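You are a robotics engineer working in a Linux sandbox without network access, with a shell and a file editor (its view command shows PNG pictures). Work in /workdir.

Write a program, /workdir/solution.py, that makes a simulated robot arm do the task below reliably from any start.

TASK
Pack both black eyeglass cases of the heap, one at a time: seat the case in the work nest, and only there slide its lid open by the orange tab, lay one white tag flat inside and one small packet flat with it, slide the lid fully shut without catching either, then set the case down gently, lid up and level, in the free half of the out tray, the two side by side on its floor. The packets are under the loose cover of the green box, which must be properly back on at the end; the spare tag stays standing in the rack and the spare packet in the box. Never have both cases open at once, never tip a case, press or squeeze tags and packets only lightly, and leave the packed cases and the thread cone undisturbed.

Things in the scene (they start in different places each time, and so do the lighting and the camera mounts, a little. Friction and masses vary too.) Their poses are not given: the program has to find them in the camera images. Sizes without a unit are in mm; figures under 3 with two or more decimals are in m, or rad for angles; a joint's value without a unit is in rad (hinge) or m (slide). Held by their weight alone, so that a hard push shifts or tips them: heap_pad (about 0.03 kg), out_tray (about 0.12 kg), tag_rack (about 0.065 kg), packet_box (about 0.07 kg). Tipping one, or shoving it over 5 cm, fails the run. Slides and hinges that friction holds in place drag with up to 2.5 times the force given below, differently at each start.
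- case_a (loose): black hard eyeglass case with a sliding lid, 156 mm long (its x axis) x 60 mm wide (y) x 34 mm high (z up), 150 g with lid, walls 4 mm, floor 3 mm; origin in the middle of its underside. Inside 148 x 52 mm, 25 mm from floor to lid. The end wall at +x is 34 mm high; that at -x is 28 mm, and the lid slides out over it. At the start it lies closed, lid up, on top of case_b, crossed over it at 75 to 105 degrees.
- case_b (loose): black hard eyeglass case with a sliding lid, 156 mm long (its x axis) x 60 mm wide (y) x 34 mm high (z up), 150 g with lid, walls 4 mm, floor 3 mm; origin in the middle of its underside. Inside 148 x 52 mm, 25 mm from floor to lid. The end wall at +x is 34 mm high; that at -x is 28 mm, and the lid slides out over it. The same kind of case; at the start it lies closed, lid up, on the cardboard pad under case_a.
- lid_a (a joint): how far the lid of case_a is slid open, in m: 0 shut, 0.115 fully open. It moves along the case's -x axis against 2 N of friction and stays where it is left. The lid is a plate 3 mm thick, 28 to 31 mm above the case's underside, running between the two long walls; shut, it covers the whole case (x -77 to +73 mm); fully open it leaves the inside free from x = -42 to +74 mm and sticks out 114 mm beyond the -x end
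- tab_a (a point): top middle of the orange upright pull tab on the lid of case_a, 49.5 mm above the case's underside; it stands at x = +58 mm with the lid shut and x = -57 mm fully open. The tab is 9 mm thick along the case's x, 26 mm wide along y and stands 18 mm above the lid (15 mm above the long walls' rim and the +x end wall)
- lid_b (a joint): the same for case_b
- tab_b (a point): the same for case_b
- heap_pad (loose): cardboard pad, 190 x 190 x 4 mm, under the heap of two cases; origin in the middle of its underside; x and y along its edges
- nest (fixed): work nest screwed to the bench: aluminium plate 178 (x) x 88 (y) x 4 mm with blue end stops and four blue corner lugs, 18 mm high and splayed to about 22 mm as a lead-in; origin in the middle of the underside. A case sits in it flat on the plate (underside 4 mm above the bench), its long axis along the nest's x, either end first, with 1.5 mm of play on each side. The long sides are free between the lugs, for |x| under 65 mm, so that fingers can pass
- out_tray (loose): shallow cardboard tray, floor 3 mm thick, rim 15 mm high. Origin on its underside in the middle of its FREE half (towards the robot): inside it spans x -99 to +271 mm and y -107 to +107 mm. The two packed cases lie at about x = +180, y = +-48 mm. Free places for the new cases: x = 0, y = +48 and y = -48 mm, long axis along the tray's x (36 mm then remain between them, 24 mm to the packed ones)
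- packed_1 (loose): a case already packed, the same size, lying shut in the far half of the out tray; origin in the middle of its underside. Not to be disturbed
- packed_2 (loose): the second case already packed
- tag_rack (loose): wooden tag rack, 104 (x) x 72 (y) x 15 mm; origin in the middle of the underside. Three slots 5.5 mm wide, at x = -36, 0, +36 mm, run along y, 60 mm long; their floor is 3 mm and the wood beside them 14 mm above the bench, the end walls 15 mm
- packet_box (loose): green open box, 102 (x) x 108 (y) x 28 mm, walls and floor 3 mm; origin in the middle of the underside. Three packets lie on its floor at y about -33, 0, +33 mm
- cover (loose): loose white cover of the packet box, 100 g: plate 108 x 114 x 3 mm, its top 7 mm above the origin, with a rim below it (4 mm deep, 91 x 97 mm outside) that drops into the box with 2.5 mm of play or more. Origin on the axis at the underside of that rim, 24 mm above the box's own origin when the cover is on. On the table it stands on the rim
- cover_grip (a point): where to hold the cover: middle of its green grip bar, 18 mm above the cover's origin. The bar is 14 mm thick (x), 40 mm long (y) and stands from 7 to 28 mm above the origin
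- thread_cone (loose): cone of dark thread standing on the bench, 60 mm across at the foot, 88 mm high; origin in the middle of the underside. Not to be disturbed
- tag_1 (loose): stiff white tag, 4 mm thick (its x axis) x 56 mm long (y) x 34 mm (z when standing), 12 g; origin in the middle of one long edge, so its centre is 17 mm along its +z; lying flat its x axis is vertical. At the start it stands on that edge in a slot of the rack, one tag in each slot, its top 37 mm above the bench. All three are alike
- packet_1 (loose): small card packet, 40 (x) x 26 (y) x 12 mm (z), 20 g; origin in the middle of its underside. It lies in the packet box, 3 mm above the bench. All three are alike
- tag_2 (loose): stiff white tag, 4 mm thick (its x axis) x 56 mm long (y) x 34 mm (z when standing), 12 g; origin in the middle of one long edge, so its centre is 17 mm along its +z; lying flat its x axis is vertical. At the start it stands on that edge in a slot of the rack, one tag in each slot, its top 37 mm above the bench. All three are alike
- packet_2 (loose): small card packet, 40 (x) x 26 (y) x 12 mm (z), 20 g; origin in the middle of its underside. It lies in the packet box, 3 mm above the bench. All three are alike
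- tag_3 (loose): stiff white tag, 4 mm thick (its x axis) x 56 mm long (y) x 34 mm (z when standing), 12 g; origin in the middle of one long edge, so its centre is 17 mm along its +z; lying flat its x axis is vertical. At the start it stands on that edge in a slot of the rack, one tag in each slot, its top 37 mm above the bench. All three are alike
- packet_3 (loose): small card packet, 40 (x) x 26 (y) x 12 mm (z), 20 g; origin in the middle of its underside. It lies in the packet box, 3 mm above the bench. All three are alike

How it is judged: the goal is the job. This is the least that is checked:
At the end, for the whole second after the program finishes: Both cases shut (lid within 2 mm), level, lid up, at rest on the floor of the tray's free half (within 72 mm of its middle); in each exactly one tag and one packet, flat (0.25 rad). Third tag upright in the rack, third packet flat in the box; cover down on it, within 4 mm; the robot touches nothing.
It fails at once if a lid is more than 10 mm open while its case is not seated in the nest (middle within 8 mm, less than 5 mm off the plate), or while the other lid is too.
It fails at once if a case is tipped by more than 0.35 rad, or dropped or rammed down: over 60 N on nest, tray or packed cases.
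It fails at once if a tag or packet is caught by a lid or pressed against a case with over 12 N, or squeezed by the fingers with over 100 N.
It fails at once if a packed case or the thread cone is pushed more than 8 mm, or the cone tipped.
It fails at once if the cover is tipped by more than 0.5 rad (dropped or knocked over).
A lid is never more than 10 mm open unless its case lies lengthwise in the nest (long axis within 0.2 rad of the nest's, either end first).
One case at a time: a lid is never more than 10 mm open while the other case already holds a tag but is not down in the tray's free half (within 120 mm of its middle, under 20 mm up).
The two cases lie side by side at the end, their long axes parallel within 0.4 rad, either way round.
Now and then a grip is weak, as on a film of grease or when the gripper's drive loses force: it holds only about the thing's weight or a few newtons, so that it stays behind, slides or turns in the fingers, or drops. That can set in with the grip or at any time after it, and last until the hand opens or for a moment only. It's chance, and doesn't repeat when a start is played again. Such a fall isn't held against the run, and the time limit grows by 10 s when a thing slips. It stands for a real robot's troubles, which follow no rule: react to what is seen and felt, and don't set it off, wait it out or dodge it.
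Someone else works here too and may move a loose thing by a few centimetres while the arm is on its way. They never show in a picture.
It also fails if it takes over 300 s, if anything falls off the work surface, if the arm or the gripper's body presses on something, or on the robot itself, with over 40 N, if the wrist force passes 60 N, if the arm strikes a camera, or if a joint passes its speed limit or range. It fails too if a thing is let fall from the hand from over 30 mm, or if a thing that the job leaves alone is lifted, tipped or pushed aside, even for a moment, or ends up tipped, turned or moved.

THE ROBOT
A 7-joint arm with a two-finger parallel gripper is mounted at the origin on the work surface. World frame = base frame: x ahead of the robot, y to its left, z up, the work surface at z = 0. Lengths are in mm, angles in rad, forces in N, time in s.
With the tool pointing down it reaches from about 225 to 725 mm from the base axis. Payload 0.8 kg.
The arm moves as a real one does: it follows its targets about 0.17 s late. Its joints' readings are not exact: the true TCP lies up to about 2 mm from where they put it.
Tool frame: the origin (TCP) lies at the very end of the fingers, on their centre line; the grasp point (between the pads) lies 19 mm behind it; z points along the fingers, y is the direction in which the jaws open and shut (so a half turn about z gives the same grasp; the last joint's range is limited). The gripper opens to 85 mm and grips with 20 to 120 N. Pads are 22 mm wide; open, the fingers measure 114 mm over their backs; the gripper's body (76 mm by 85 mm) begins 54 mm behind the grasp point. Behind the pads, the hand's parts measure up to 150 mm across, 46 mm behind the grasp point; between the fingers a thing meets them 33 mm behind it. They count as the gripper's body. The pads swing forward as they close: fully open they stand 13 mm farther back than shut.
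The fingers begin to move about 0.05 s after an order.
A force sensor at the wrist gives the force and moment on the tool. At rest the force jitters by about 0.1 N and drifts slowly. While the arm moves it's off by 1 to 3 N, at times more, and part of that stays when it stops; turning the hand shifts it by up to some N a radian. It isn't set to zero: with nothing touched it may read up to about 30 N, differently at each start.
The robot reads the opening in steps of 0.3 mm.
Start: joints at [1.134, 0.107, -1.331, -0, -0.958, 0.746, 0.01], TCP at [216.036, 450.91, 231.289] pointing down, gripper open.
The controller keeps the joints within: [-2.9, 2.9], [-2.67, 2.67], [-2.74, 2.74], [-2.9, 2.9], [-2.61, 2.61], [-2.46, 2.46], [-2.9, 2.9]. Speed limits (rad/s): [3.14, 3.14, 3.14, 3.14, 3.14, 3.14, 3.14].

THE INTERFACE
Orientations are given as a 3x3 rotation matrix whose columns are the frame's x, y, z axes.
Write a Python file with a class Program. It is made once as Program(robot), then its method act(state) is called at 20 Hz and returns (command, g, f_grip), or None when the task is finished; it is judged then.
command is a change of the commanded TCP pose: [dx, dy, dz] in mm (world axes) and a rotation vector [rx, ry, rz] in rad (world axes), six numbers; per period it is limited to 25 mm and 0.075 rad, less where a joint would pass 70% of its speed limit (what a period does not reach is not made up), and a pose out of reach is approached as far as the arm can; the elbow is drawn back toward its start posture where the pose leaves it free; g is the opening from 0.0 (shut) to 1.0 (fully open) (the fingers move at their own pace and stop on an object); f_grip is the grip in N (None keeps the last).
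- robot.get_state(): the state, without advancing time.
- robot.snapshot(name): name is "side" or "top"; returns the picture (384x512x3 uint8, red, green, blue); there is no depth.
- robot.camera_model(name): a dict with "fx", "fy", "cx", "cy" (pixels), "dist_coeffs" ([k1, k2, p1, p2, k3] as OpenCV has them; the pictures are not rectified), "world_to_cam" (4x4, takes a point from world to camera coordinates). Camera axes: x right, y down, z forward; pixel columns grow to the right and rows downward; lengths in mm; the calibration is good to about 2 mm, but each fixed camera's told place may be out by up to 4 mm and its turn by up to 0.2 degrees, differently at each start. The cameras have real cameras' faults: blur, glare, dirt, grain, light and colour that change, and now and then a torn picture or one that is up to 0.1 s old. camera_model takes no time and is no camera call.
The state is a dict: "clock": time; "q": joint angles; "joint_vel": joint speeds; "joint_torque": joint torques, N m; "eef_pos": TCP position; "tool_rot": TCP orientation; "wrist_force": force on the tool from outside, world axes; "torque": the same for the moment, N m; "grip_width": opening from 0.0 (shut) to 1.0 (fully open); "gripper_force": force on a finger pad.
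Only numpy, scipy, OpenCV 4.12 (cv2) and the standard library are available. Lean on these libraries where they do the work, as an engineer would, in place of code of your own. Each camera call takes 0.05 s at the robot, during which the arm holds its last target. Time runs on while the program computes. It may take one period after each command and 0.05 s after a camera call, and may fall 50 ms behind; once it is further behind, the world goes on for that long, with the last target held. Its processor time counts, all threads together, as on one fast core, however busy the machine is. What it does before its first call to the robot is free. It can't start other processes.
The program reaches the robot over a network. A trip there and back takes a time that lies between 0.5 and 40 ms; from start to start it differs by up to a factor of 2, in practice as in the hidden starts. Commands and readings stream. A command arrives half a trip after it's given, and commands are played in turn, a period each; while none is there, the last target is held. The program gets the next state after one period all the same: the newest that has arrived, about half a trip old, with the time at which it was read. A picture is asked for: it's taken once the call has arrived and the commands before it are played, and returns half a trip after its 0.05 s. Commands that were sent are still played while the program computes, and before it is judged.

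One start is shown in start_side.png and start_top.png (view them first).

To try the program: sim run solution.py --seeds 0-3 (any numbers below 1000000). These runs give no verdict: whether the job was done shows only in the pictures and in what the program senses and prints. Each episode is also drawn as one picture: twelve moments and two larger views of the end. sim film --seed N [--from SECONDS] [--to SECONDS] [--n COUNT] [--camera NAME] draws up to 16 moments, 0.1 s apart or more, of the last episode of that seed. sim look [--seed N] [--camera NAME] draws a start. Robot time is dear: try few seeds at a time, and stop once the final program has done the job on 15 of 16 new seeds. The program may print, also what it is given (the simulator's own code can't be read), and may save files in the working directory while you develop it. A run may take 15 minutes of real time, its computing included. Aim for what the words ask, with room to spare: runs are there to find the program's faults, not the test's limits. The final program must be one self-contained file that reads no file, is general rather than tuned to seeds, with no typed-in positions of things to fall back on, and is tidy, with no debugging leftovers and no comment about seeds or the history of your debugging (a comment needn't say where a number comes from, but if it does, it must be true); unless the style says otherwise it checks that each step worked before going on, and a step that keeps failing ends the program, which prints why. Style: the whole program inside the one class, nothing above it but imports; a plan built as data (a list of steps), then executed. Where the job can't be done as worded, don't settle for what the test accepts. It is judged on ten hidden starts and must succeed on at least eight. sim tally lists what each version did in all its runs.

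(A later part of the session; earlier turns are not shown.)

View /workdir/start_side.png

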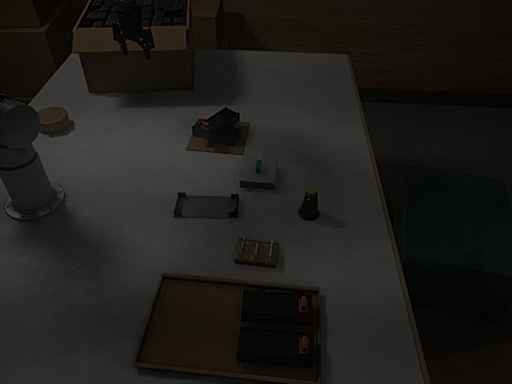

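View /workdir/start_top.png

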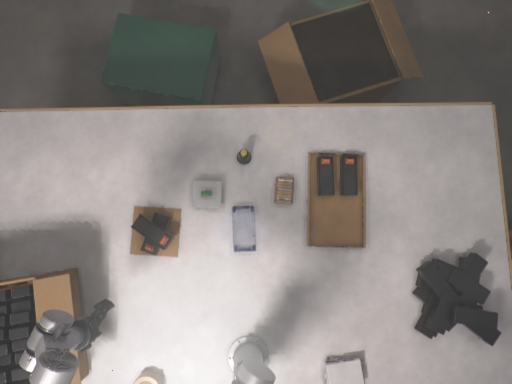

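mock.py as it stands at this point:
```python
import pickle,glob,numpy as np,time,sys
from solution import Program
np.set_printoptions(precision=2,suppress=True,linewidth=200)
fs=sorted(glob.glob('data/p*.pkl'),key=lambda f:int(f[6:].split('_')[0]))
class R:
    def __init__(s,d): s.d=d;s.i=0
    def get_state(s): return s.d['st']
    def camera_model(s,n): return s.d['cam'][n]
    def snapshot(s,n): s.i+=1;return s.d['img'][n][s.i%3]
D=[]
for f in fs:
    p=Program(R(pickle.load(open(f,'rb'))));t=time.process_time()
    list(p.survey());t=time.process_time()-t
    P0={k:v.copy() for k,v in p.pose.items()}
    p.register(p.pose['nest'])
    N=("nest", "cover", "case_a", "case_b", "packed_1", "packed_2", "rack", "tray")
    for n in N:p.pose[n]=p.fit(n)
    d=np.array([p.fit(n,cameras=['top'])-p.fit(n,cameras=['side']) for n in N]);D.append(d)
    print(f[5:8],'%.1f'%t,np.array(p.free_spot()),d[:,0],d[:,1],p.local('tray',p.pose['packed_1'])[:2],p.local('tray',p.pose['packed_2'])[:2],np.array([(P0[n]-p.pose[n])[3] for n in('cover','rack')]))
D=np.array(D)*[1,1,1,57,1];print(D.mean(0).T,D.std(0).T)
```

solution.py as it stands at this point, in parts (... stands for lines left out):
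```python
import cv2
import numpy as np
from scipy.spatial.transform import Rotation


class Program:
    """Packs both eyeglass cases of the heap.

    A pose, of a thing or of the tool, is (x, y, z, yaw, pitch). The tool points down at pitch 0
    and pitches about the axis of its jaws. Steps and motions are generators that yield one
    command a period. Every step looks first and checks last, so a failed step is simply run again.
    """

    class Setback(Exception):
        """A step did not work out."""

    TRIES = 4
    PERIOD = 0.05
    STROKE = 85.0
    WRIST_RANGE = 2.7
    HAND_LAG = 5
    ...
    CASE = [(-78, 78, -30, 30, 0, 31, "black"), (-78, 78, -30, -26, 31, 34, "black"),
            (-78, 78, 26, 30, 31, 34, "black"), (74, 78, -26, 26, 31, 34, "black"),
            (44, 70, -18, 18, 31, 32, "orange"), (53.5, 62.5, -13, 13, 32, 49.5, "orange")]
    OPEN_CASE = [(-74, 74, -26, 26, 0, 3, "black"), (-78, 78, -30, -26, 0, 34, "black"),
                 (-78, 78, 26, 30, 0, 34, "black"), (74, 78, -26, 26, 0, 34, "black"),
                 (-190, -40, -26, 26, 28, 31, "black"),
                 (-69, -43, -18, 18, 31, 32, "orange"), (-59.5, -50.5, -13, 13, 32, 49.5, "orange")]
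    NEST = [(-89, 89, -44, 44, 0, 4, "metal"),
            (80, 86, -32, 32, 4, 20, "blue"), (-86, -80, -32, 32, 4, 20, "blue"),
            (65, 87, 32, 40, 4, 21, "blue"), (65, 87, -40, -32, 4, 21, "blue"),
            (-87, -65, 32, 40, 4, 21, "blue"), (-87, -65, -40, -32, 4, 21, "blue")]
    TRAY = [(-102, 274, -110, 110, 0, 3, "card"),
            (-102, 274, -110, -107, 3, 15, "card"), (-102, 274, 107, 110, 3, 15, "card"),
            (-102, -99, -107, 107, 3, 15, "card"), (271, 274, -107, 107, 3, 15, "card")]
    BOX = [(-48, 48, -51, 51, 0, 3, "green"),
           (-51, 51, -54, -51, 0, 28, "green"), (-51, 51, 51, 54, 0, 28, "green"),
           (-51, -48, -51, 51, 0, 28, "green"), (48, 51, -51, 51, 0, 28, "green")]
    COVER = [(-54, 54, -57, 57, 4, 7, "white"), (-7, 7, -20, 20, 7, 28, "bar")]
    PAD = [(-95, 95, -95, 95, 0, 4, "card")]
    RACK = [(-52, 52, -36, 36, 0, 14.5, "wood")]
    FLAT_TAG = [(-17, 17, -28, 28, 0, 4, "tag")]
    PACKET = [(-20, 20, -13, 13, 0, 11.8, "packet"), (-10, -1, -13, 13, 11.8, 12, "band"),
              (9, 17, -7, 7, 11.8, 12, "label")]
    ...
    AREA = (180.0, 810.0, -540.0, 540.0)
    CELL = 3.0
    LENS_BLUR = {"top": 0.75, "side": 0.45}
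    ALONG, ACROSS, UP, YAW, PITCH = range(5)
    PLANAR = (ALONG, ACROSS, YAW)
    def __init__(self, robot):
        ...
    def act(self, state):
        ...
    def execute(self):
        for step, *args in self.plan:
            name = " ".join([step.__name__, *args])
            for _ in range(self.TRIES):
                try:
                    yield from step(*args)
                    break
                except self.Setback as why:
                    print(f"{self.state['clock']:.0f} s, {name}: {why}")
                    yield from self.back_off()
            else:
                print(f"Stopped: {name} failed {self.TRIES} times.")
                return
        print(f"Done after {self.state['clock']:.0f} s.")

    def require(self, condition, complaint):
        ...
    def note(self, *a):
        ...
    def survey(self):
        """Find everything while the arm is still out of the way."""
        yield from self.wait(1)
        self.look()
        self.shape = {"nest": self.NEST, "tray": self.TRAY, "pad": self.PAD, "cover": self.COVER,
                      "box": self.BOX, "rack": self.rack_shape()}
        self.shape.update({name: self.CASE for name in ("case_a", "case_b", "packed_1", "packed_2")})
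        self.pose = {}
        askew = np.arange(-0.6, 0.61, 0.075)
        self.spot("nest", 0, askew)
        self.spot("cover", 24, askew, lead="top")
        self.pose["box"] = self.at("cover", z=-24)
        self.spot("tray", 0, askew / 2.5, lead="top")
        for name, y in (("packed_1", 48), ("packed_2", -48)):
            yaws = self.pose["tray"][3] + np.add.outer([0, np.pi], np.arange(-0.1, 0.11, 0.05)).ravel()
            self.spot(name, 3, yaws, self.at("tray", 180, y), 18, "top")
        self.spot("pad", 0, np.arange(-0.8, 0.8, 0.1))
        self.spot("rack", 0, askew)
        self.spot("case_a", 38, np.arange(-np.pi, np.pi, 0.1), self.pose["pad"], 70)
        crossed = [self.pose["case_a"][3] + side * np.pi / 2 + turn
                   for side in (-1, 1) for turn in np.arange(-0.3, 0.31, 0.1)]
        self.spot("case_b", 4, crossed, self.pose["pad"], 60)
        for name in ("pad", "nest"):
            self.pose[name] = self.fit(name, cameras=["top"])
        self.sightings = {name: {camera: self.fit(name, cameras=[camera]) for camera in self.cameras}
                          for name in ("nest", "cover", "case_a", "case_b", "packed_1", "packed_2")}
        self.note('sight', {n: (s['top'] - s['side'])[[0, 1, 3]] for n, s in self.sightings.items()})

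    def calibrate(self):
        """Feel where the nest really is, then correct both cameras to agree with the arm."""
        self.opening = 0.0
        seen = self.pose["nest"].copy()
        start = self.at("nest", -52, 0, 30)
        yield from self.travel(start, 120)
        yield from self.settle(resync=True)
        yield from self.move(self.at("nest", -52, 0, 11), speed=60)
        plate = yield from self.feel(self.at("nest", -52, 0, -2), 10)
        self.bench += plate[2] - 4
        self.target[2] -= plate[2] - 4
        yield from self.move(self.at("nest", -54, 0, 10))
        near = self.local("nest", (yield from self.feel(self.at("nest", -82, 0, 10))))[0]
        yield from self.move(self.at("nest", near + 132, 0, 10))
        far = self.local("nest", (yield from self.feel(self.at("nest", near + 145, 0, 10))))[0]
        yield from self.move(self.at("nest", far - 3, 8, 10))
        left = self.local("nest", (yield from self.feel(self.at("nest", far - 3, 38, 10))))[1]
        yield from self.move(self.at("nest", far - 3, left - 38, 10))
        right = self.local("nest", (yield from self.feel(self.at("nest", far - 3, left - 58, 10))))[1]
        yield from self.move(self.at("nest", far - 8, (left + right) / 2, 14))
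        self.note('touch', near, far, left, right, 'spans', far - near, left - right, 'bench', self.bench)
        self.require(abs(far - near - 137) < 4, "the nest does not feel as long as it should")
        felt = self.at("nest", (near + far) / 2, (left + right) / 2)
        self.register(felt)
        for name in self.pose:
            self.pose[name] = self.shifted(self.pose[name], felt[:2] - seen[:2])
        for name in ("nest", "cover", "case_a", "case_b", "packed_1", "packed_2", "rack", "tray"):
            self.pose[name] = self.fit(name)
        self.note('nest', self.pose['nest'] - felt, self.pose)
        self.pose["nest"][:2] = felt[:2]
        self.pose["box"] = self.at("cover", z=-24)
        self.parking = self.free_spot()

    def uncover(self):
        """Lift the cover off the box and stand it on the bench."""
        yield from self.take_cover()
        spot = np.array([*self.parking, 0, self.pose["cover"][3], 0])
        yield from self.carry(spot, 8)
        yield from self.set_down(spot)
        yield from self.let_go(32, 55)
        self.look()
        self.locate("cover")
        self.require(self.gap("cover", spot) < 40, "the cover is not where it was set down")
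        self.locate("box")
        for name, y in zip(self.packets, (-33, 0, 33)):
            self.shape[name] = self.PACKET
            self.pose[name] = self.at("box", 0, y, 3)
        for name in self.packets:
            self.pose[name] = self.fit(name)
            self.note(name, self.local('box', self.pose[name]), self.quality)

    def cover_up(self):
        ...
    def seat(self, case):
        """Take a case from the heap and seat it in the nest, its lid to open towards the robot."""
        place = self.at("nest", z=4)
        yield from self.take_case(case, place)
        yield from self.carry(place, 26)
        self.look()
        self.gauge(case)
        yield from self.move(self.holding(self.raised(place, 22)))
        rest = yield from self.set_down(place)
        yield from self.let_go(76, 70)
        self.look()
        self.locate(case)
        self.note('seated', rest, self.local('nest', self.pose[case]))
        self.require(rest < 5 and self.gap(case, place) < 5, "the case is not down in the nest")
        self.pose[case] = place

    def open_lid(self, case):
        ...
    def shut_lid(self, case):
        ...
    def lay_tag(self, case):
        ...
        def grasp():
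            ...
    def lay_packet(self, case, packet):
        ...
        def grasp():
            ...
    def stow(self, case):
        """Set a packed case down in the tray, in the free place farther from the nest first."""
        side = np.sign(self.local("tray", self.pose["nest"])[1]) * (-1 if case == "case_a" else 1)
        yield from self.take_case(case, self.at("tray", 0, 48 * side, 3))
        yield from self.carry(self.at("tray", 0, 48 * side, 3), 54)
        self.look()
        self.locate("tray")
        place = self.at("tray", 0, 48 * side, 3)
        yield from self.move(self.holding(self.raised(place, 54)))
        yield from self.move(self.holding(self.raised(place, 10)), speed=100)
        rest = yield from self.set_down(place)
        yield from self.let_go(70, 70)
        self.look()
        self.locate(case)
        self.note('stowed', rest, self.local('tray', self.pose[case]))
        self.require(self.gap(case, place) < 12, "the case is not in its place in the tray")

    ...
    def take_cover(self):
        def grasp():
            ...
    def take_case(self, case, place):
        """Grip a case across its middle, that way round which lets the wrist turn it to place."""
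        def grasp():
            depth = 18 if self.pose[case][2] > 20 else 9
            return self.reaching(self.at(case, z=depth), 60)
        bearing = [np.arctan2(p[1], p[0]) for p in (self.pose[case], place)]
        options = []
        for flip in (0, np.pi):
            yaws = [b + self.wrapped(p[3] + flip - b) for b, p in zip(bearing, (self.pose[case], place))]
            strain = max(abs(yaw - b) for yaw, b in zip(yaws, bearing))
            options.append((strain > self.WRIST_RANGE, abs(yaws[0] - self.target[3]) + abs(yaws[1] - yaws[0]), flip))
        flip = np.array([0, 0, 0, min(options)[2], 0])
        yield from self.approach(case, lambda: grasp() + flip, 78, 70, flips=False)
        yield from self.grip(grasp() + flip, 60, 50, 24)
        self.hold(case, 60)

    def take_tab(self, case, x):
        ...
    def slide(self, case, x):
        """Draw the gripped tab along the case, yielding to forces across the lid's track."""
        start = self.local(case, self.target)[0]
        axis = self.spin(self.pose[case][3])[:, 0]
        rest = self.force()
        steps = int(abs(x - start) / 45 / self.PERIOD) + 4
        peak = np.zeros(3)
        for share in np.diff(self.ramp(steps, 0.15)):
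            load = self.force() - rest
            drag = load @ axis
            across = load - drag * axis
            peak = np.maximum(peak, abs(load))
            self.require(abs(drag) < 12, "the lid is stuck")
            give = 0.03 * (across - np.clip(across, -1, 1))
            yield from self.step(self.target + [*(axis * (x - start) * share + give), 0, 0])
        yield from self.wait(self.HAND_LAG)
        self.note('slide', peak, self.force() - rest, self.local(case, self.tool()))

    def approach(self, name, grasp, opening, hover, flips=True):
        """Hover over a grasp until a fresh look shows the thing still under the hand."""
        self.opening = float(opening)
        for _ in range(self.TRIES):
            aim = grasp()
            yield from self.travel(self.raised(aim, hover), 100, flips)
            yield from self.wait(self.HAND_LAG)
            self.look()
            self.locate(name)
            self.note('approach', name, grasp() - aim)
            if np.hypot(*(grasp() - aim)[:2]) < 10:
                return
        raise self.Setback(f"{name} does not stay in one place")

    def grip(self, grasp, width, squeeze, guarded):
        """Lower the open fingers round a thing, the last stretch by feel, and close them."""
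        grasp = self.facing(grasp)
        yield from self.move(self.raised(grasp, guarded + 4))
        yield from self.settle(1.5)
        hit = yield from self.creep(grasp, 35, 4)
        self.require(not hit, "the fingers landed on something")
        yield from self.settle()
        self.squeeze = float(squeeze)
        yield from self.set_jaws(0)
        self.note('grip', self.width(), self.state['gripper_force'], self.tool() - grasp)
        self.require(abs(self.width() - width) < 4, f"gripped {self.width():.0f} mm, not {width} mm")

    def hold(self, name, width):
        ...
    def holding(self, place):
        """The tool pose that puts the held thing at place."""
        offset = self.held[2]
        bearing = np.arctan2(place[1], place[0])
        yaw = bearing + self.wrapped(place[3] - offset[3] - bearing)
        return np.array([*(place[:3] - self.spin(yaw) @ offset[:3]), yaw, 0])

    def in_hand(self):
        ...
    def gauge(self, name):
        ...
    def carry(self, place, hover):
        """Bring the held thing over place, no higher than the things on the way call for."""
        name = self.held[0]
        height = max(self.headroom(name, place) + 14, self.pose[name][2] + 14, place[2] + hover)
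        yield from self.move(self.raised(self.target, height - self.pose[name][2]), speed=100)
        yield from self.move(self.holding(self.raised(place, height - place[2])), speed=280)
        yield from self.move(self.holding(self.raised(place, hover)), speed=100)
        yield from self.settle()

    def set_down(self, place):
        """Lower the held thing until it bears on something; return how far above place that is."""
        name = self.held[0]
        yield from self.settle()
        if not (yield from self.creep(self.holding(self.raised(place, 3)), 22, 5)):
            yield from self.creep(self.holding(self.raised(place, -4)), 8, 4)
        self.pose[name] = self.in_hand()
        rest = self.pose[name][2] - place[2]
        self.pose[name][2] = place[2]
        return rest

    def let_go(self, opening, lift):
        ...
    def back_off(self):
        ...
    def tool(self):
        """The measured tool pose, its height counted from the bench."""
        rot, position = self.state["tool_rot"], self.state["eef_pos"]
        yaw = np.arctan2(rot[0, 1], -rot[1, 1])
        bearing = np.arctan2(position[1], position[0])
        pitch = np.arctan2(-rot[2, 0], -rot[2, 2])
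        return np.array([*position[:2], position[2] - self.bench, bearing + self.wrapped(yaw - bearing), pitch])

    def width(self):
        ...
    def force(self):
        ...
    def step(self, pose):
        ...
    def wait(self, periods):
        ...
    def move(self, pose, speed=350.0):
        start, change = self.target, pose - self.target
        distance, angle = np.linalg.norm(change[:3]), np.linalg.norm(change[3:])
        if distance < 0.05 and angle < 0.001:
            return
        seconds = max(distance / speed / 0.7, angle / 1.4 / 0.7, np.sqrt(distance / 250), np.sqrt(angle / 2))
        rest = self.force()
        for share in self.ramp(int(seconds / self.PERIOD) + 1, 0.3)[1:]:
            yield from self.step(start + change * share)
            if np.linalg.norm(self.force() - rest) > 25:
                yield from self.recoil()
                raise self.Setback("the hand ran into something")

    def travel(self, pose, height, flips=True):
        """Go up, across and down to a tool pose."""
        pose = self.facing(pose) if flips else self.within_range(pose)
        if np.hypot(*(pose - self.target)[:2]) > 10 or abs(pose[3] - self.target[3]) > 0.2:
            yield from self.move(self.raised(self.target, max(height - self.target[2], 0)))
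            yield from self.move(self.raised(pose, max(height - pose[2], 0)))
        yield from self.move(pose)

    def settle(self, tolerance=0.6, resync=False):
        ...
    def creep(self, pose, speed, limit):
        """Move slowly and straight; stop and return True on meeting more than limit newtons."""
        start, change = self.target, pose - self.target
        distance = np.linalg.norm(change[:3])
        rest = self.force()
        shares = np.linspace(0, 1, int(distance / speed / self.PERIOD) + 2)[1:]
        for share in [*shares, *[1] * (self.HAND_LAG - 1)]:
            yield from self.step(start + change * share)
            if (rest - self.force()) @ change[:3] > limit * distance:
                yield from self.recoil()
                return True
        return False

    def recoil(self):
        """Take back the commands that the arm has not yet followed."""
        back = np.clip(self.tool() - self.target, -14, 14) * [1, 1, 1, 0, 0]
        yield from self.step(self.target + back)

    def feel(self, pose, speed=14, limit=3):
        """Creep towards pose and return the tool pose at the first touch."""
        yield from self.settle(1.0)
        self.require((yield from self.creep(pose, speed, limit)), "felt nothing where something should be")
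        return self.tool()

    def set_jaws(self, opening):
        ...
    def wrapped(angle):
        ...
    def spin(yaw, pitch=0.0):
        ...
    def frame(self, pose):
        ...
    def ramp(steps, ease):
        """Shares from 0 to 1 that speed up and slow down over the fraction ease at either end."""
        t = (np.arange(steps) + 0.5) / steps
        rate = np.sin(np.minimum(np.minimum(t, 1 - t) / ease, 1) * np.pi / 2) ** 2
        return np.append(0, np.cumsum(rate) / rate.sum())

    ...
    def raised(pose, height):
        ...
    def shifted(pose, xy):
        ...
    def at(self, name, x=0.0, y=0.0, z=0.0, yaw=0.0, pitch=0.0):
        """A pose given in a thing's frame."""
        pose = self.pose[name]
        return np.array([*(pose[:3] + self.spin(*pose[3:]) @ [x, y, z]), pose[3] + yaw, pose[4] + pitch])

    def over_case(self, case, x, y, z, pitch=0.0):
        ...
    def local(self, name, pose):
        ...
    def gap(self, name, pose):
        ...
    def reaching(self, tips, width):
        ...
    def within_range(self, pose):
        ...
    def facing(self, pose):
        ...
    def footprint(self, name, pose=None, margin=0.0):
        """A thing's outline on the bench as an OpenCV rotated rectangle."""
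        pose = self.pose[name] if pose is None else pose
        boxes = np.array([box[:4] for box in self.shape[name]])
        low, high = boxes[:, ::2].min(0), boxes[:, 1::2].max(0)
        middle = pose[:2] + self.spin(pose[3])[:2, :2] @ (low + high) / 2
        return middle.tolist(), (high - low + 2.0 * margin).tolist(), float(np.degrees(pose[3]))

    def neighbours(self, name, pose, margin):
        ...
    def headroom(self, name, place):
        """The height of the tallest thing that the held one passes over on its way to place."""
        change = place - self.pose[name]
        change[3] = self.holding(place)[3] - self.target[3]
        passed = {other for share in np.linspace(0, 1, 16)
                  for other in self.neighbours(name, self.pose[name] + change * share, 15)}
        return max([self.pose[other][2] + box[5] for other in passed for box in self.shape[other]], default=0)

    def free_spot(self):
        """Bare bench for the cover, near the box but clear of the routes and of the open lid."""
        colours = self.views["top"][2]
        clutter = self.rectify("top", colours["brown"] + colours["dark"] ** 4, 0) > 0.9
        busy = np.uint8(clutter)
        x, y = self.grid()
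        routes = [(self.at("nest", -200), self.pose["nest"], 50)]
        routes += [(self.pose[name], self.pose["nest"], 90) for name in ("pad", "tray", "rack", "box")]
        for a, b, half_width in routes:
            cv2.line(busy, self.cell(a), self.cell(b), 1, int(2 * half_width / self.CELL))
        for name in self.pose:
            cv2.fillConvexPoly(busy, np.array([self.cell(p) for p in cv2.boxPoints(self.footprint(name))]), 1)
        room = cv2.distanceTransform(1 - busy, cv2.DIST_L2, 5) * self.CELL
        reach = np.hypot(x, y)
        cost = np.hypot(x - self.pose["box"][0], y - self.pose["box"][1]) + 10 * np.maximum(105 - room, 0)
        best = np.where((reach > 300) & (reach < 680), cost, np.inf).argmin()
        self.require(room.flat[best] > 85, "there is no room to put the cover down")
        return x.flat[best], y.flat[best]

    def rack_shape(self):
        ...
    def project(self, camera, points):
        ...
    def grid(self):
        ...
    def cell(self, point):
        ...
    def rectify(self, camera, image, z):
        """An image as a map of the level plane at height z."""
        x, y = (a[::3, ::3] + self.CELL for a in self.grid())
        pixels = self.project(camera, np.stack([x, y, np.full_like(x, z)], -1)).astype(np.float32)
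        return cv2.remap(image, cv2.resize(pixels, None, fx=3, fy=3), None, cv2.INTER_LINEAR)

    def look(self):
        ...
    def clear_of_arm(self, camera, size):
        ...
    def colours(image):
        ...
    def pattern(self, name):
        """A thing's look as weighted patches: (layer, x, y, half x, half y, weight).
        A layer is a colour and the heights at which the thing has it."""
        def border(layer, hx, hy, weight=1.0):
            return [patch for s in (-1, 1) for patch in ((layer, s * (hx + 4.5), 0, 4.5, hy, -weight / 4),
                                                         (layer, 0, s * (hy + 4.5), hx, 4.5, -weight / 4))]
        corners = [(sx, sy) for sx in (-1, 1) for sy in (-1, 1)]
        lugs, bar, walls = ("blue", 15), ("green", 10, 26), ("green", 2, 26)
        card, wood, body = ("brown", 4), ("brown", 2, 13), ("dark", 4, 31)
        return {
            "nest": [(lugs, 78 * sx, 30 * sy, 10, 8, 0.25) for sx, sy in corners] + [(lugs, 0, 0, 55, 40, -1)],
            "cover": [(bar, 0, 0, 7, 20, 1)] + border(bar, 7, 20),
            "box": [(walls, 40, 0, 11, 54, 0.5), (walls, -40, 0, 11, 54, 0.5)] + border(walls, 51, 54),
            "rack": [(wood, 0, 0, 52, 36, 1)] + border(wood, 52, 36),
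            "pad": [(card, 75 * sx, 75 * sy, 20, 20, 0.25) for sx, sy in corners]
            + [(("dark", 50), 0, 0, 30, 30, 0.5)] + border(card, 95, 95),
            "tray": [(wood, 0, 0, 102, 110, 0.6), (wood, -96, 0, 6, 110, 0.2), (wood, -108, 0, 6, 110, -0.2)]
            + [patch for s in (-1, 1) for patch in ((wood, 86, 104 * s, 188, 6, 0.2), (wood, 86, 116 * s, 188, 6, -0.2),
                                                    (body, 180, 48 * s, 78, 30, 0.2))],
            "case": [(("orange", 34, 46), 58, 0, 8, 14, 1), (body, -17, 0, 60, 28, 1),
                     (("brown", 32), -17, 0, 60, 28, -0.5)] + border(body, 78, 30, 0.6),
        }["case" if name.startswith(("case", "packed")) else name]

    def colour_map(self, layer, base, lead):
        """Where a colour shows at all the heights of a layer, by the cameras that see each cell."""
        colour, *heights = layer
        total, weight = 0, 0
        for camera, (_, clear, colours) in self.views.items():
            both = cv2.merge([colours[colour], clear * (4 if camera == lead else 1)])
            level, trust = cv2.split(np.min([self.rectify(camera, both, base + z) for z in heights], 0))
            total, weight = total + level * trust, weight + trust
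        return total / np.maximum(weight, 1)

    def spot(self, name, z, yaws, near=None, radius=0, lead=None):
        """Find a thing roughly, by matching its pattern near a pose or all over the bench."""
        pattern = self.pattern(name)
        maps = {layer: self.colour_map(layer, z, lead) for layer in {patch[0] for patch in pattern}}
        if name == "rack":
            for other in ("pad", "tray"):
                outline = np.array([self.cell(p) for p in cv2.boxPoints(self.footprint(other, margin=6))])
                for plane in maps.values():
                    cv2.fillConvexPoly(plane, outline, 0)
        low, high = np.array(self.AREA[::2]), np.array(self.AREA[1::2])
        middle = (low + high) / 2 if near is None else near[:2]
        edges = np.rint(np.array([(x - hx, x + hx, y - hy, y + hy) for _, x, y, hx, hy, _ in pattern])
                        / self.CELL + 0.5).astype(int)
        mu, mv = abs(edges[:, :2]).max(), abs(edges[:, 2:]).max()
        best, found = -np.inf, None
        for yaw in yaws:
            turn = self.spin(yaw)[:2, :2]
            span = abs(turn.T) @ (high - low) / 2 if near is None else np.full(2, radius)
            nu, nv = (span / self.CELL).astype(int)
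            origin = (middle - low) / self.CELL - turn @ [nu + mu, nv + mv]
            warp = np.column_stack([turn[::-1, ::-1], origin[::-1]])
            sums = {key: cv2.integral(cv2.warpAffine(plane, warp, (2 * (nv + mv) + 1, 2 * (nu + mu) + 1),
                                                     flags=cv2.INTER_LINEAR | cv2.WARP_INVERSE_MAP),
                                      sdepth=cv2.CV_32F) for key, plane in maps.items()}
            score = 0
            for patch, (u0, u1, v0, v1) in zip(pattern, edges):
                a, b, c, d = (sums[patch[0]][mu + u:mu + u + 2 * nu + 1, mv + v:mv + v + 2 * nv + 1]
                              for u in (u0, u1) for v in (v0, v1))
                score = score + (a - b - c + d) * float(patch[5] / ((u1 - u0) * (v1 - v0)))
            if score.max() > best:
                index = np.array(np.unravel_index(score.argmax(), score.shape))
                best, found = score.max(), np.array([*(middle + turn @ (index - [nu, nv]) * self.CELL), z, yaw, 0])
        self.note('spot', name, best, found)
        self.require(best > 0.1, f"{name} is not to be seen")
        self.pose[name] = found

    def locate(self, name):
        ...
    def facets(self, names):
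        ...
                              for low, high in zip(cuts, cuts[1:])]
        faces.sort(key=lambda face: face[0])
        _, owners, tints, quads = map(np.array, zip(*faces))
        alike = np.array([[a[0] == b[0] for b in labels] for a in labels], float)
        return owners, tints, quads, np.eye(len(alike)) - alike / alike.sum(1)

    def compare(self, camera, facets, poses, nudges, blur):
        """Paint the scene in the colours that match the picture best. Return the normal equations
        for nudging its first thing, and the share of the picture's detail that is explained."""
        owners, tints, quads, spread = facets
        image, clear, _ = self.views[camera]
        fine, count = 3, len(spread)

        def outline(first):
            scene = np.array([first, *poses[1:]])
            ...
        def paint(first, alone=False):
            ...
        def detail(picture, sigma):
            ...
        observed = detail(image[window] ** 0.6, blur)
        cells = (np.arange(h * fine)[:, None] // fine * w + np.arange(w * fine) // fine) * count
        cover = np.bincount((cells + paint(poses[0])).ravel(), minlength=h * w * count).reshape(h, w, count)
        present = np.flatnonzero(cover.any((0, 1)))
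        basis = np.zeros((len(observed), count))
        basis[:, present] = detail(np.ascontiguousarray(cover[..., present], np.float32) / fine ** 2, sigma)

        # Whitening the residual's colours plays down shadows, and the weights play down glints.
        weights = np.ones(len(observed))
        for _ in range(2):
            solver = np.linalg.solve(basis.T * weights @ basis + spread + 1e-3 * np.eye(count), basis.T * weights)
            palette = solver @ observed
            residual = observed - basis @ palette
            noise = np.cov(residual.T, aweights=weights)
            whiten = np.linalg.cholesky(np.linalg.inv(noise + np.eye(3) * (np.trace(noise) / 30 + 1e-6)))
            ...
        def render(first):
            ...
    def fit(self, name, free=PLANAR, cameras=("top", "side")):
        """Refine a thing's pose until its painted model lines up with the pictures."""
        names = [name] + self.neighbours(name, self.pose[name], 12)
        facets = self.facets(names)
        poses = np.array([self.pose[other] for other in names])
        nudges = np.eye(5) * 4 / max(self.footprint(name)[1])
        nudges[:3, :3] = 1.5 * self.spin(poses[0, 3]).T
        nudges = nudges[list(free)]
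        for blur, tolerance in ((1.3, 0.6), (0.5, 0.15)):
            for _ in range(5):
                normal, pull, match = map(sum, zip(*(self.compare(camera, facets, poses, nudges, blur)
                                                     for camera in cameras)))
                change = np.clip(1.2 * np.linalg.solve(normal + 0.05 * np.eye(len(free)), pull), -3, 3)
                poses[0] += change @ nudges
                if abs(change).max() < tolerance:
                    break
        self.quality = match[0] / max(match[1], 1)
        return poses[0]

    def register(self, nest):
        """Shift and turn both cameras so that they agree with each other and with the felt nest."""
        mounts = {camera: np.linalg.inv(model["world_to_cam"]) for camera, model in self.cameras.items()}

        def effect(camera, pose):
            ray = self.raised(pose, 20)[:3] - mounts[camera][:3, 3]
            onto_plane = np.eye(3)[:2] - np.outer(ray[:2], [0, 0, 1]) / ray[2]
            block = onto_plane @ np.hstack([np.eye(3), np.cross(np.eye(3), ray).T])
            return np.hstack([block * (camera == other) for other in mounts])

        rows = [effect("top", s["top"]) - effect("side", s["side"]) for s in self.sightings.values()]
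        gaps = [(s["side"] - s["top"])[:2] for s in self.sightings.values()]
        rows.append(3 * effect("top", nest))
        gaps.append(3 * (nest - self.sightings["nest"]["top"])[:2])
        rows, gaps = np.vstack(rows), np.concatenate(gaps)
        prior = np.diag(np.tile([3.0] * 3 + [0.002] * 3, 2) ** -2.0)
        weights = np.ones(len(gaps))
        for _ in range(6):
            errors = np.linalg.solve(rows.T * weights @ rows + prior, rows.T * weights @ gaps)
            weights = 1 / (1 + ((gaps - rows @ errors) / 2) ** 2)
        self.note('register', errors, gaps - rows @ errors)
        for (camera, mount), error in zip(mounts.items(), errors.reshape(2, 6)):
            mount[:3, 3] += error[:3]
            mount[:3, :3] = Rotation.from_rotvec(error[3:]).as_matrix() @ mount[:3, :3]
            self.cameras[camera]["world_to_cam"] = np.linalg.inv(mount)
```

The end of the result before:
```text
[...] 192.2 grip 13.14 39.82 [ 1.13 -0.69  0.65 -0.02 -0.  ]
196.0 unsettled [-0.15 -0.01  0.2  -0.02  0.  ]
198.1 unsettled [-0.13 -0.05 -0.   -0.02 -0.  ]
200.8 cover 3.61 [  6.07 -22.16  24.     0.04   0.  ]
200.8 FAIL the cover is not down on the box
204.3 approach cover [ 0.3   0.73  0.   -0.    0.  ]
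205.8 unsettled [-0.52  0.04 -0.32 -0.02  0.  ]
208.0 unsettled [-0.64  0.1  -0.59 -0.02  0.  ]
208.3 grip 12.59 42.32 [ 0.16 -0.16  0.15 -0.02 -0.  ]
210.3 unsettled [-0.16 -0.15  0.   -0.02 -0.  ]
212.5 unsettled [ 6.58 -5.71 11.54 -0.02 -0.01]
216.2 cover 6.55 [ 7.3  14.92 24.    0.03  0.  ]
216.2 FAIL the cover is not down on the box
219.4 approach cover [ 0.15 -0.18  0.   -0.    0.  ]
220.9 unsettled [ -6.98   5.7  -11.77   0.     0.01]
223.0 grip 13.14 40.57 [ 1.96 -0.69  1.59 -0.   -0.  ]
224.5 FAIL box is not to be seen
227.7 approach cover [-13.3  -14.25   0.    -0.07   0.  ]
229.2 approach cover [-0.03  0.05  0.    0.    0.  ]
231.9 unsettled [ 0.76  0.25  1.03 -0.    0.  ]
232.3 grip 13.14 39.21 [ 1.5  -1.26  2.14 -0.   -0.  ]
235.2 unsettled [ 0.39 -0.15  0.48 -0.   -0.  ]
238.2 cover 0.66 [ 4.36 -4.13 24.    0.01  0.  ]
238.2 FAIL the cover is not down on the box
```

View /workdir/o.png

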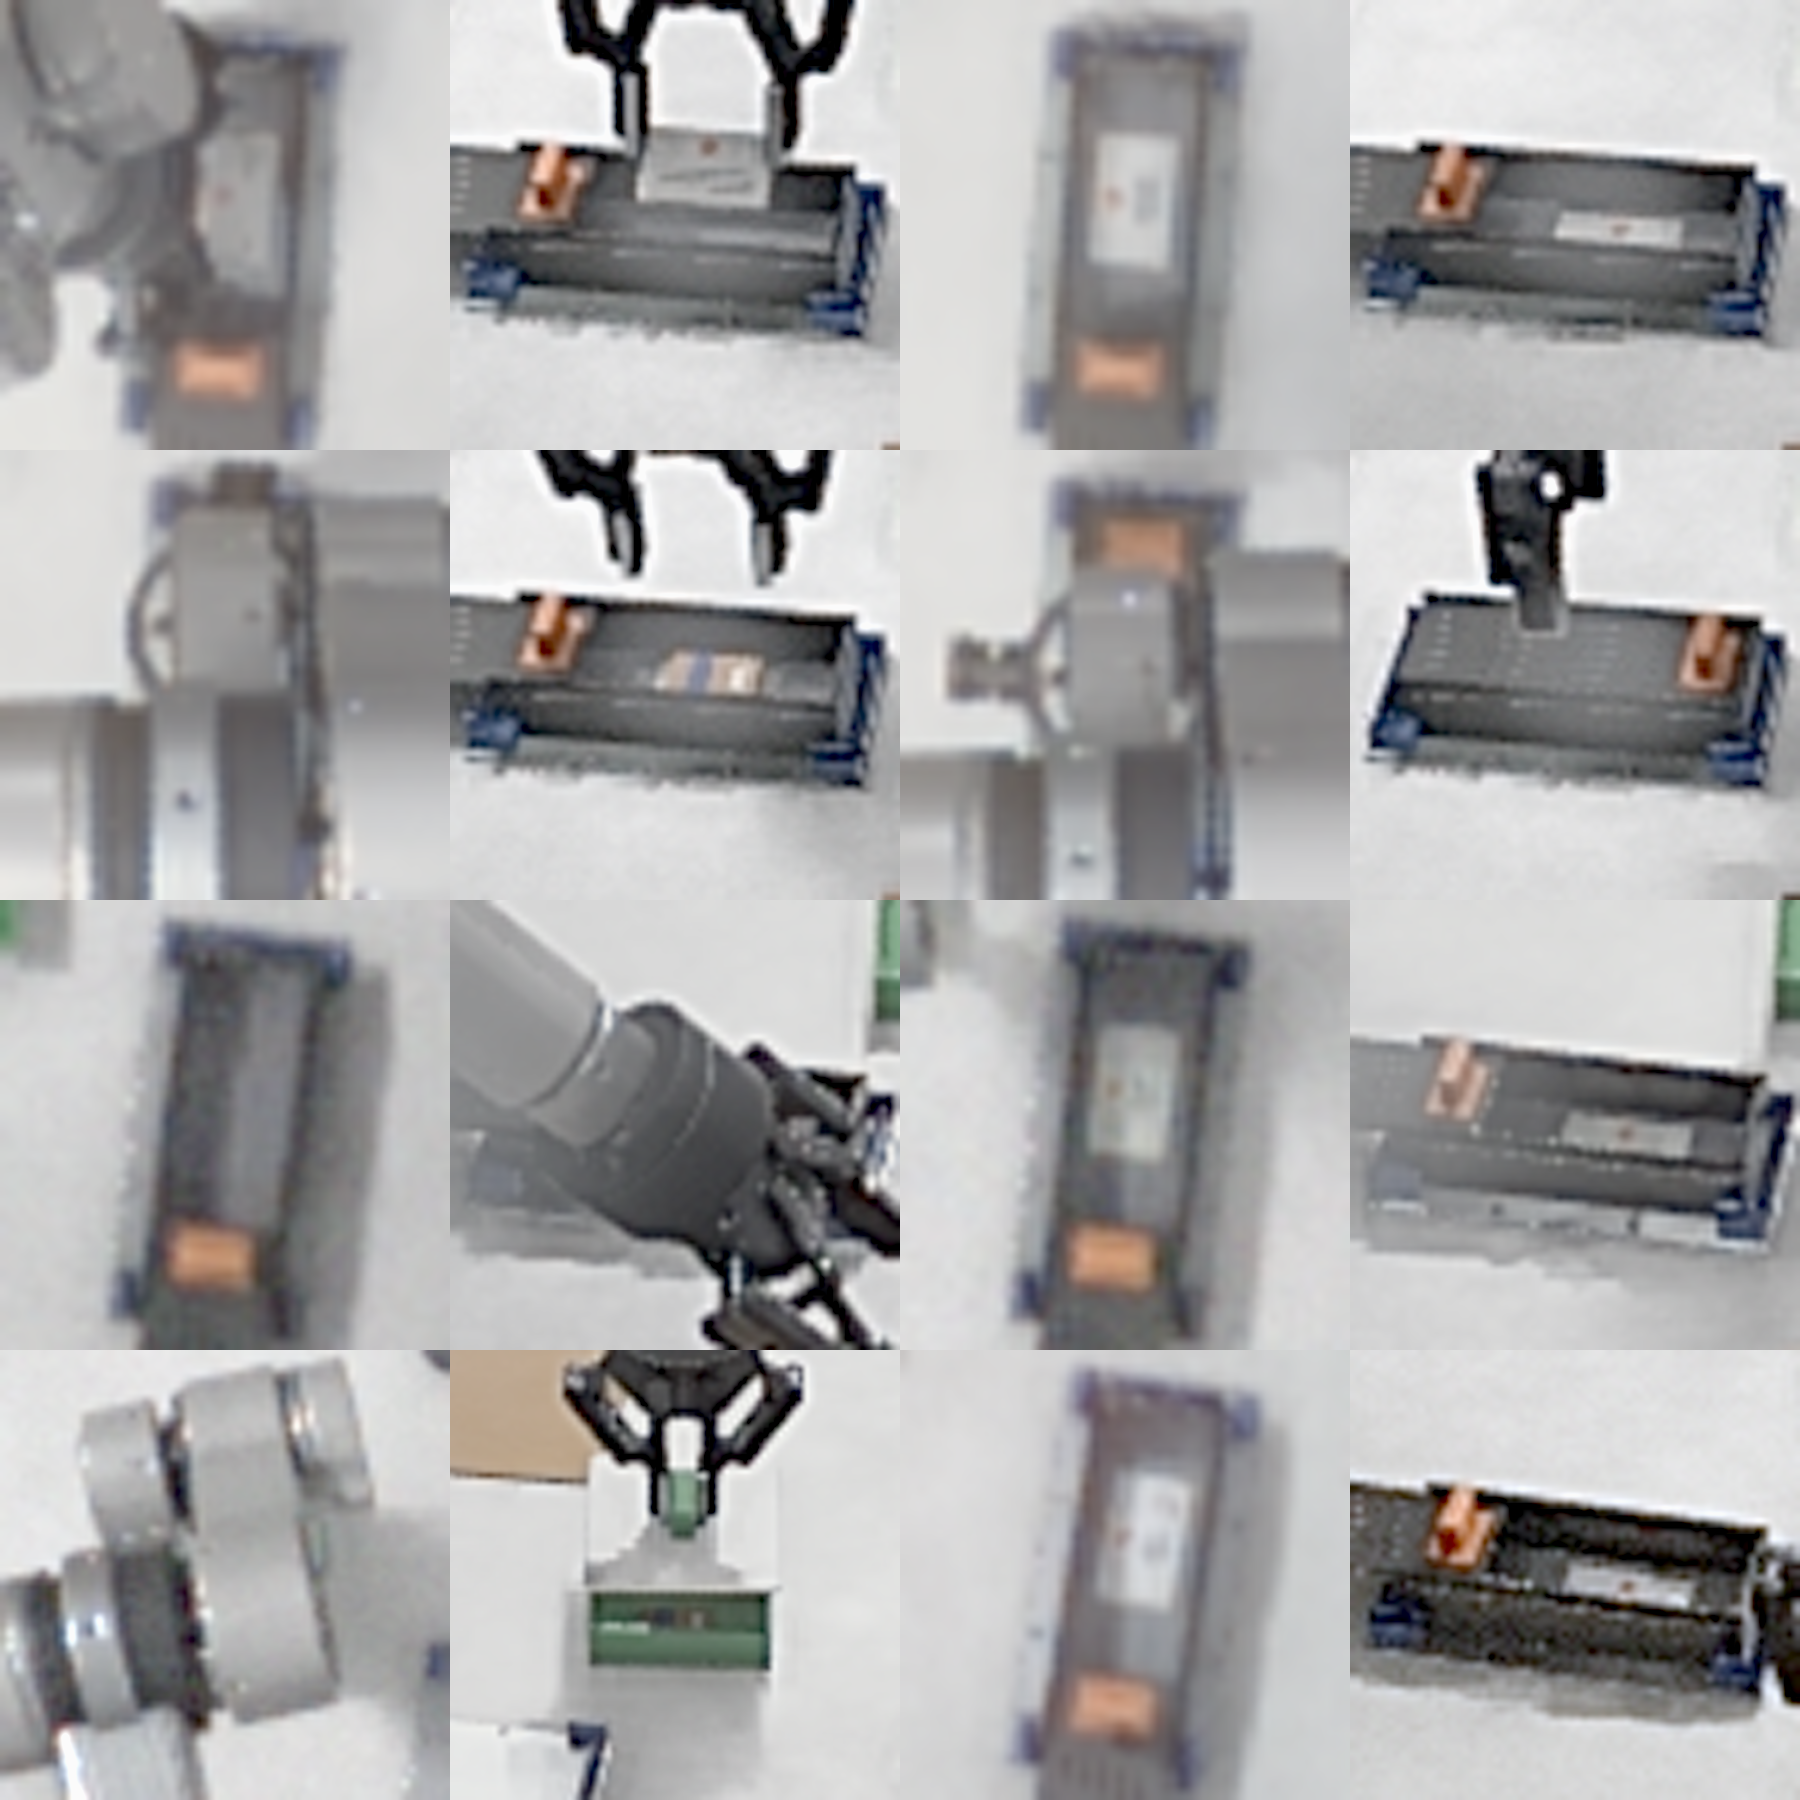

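```bash
cd /workdir; cp solution.py v1.py; cat > part1.py <<'E'
import cv2
import numpy as np
from scipy.optimize import minimize
from scipy.spatial.transform import Rotation


class Program:
    """Packs both eyeglass cases of the heap.

    A pose, of a thing or of the tool, is (x, y, z, yaw, pitch). The tool points down at pitch 0
    and pitches about the axis of its jaws. Steps and motions are generators that yield one
    command a period. Every step checks its result; one that fails is run again, and then begins
    by finding out where things have ended up.
    """

    class Setback(Exception):
        """A step did not work out."""

    TRIES = 5
    PERIOD = 0.05
    LAG = 5  # periods by which the arm trails its commands
    STROKE = 85.0
    WRIST_RANGE = 2.7

    # Shapes are lists of boxes: (x0, x1, y0, y1, z0, z1, material).
    CASE = [(-78, 78, -30, 30, 0, 31, "black"), (-78, 78, -30, -26, 31, 34, "black"),
            (-78, 78, 26, 30, 31, 34, "black"), (74, 78, -26, 26, 31, 34, "black"),
            (44, 70, -18, 18, 31, 32, "orange"), (53.5, 62.5, -13, 13, 32, 49.5, "orange")]
    OPEN_CASE = [(-74, 74, -26, 26, 0, 3, "black"), (-78, 78, -30, -26, 0, 34, "black"),
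                 (-78, 78, 26, 30, 0, 34, "black"), (74, 78, -26, 26, 0, 34, "black"),
                 (-190, -40, -26, 26, 28, 31, "black"),
                 (-69, -43, -18, 18, 31, 32, "orange"), (-59.5, -50.5, -13, 13, 32, 49.5, "orange")]
    NEST = [(-89, 89, -44, 44, 0, 4, "metal"),
            (80, 86, -32, 32, 4, 20, "blue"), (-86, -80, -32, 32, 4, 20, "blue"),
            (65, 87, 32, 40, 4, 21, "blue"), (65, 87, -40, -32, 4, 21, "blue"),
            (-87, -65, 32, 40, 4, 21, "blue"), (-87, -65, -40, -32, 4, 21, "blue")]
    TRAY = [(-102, 274, -110, 110, 0, 3, "card"),
            (-102, 274, -110, -107, 3, 15, "card"), (-102, 274, 107, 110, 3, 15, "card"),
            (-102, -99, -107, 107, 3, 15, "card"), (271, 274, -107, 107, 3, 15, "card")]
    BOX = [(-48, 48, -51, 51, 0, 3, "green"),
           (-51, 51, -54, -51, 0, 28, "green"), (-51, 51, 51, 54, 0, 28, "green"),
           (-51, -48, -51, 51, 0, 28, "green"), (48, 51, -51, 51, 0, 28, "green")]
    COVER = [(-54, 54, -57, 57, 4, 7, "white"), (-7, 7, -20, 20, 7, 28, "bar")]
    PAD = [(-95, 95, -95, 95, 0, 4, "card")]
    RACK = [(-52, 52, -36, 36, 0, 14.5, "wood")]
    # Tags and packets ("items") have their origin in the middle and y along their length,
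    # and lie flat at pitch 0.
    TAG = [(-17, 17, -28, 28, -2, 2, "tag")]
    PACKET = [(-13, 13, -20, 20, -6, 6, "packet"), (-13, 13, 1, 10, 6, 6.1, "band"),
              (-7, 7, -17, -9, 6, 6.1, "label")]

    # Along a case: the tab with the lid shut and open, and the middle of the opening.
    TAB_SHUT, TAB_OPEN, MOUTH = 58, -56, 16
    NEST_PLAY = 1.5

    # The part of the bench that is searched (x0, x1, y0, y1), and the cell size of its maps.
    AREA = (180.0, 810.0, -540.0, 540.0)
    CELL = 3.0
    LENS_BLUR = {"top": 0.75, "side": 0.45}
    FINE = 3  # models are painted this many times finer than the pictures
    ALONG, ACROSS, UP, YAW, PITCH = range(5)
    PLANAR = (ALONG, ACROSS, YAW)

    def __init__(self, robot):
        cv2.setNumThreads(1)
        self.robot = robot
        self.state = robot.get_state()
        self.cameras = {name: dict(robot.camera_model(name)) for name in self.LENS_BLUR}
        self.views = {}  # camera: (picture, mask of what the arm leaves clear, colour levels)
        self.before = {}  # the views from before the present item was touched
        self.sightings = {}
        self.pose, self.shape = {}, {}
        self.rides_on = {}  # things that move with another thing
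        self.parking = None
        self.bench = 0.0  # the height that the arm reads at the bench
        self.target = self.tool()
        self.owed = np.zeros(6)  # commanded motion that the arm has missed
        self.opening, self.squeeze = self.STROKE, 20.0
        self.held = self.held_width = self.held_offset = None
        self.retrying = False

        self.plan = [(self.survey,), (self.calibrate,), (self.uncover,)]
        for case, tag, packet in (("case_a", "tag_1", "packet_2"), ("case_b", "tag_2", "packet_3")):
            self.plan += [(self.seat, case), (self.open_lid, case), (self.lay, tag, case),
                          (self.lay, packet, case), (self.shut_lid, case), (self.stow, case)]
        self.plan += [(self.cover_up,), (self.review,)]
        self.flow = self.execute()

    def act(self, state):
        self.state = state
        command = next(self.flow, None)
        if command is None:
            return None
        return command, self.opening / self.STROKE, self.squeeze

    def execute(self):
        for step, *args in self.plan:
            title = " ".join([step.__name__, *args])
            for attempt in range(self.TRIES):
                self.retrying = attempt > 0
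                try:
                    if self.retrying:
                        yield from self.back_off()
                    yield from step(*args)
                    break
                except self.Setback as why:
                    print(f"{self.state['clock']:.0f} s, {title}: {why}")
            else:
                print(f"Stopped: {title} failed {self.TRIES} times.")
                return
        print(f"Done after {self.state['clock']:.0f} s.")

    def require(self, condition, complaint):
        if not condition:
            raise self.Setback(complaint)

    def note(self, *a):
        pass

    # ------------------------------------------------------------------ steps

    def survey(self):
        """Find everything while the arm is still out of the way."""
        yield from self.wait(1)
        self.look()
        self.pose, self.rides_on = {}, {}
        askew = np.arange(-0.6, 0.61, 0.075)
        self.add("nest", self.NEST, self.spot("nest", 0, askew))
        self.add("cover", self.COVER, self.spot("cover", 24, askew, lead="top"))
        self.add("box", self.BOX, self.at("cover", z=-24), "cover")
        self.add("tray", self.TRAY, self.spot("tray", 0, askew / 2.5, lead="top"))
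        for name, y in (("packed_1", 48), ("packed_2", -48)):
            yaws = self.pose["tray"][3] + np.add.outer([0, np.pi], np.arange(-0.1, 0.11, 0.05)).ravel()
            self.add(name, self.CASE, self.spot(name, 3, yaws, self.at("tray", 180, y), 18, "top"))
        self.add("pad", self.PAD, self.spot("pad", 0, np.arange(-0.8, 0.8, 0.1)))
        self.add("rack", self.RACK, self.spot("rack", 0, askew))
        for name, x in (("tag_1", -36), ("tag_2", 0), ("tag_3", 36)):
            self.add(name, self.TAG, self.at("rack", x, 0, 20, pitch=-np.pi / 2), "rack")
        heap = self.pose["pad"]
        self.add("case_a", self.CASE, self.spot("case_a", 38, np.arange(-np.pi, np.pi, 0.1), heap, 70))
        crossed = self.pose["case_a"][3] + np.add.outer([-np.pi / 2, np.pi / 2], np.arange(-0.3, 0.31, 0.1))
        self.add("case_b", self.CASE, self.spot("case_b", 4, crossed.ravel(), heap, 60))
        for name in ("pad", "nest"):
            self.put(name, self.fit(name, cameras=["top"])[0])
        self.sightings = {name: {camera: self.fit(name, cameras=[camera])[0] for camera in self.cameras}
                          for name in ("nest", "cover", "rack", "case_a", "case_b", "packed_1", "packed_2")}
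        self.note('sight', {n: (s['top'] - s['side'])[[0, 1, 3]] for n, s in self.sightings.items()})

    def calibrate(self):
        """Feel where the nest really is, then correct both cameras to agree with the arm."""
        def touch(start, end):
            yield from self.move(self.at("nest", *start))
            return self.local("nest", (yield from self.feel(self.at("nest", *end))))
        self.opening = 0.0
        yield from self.travel(self.at("nest", -52, 0, 35), 120)
        yield from self.settle()
        plate = (yield from touch((-52, 0, 10), (-52, 0, -2)))[2] - 4
        self.bench += plate
        self.target[2] -= plate
        near = (yield from touch((-54, 0, 10), (-82, 0, 10)))[0]
        far = (yield from touch((near + 132, 0, 10), (near + 145, 0, 10)))[0]
        left = (yield from touch((far - 3, 8, 10), (far - 3, 38, 10)))[1]
        right = (yield from touch((far - 3, left - 35, 10), (far - 3, left - 50, 10)))[1]
        yield from self.move(self.at("nest", far - 8, (left + right) / 2, 14))
        self.note('touch', near, far, left, right, 'spans', far - near, left - right, 'bench', self.bench)
        self.require(abs(far - near - 137) < 3 and abs(left - right - 40) < 3, "the nest feels the wrong size")
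        felt = self.at("nest", (near + far) / 2, (left + right) / 2)
        self.register(felt)
        correction = (felt - self.pose["nest"]) * [1, 1, 0, 0, 0]
        self.pose = {name: pose + correction for name, pose in self.pose.items()}
        for name in [*self.sightings, "tray"]:
            self.put(name, self.fit(name)[0])
        self.note('nest', self.pose['nest'] - felt)
        self.pose["nest"][:2] = felt[:2]
        self.rides_on.update(packed_1="tray", packed_2="tray")
        self.parking = self.free_spot()

    def uncover(self):
        """Lift the cover off the box and stand it on the bench."""
        yield from self.take_cover()
        self.rides_on.pop("box", None)
        yield from self.park_cover()
        self.look()
        self.locate("cover", slack=2.5)
        self.require(np.hypot(*(self.pose["cover"][:2] - self.parking)) < 60, "the cover is not in its place")
        packets = {"packet_1": -33, "packet_2": 0, "packet_3": 33}
        for name, y in packets.items():
            self.add(name, self.PACKET, self.at("box", 0, y, 9, np.pi / 2), "box")
        self.locate("box")
        for name in packets:
            self.put(name, self.fit(name)[0])
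            self.note(name, self.local('box', self.pose[name]))

    def seat(self, case):
        """Take a case from the heap and seat it in the nest, its lid to open towards the robot."""
        place = self.at("nest", z=4)
        if self.retrying:
            yield from self.hunt(case)
        yield from self.take_case(case, place)
        yield from self.carry(place, 30)
        self.gauge(case)
        rest = yield from self.insert(place, 22, 10)
        yield from self.let_go(76, 70)
        self.look()
        self.locate(case)
        self.note('seated', rest, self.local('nest', self.pose[case]))
        self.require(rest < 10 and self.is_at(case, place, 5, 0.06), "the case is not down in the nest")
        self.pose[case] = place

    def open_lid(self, case):
        if self.retrying:
            yield from self.stand_back()
        yield from self.take_tab(case, self.tab_position(case) if self.retrying else self.TAB_SHUT)
        yield from self.slide(case, self.TAB_OPEN)
        yield from self.let_go(24, 30)
        yield from self.stand_back()
        self.require(self.tab_position(case) < self.TAB_OPEN + 6, "the lid is not fully open")
        self.shape[case] = self.OPEN_CASE

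    def lay(self, item, case):
        """Lay a tag or a packet flat in the open case."""
        if self.retrying:
            yield from self.stand_back()
            self.trace(item)
            if self.lies_in(item, case):
                return
        if item in self.rides_on:
            self.locate(self.rides_on[item])
            if item.startswith("packet"):
                self.locate(item, radius=30)
            self.before = dict(self.views)
            yield from self.approach(self.rides_on[item], lambda: self.item_grasp(item, case), self.size(item)[1] + 13)
        else:
            self.opening = self.size(item)[1] + 16
            yield from self.travel(self.raised(self.item_grasp(item, case), 50), 100)
        yield from self.take_item(item, case)
        yield from self.lower_item(item, case)
        yield from self.stand_back()
        self.trace(item)
        self.require(self.lies_in(item, case), f"{item} is not lying flat in the case")

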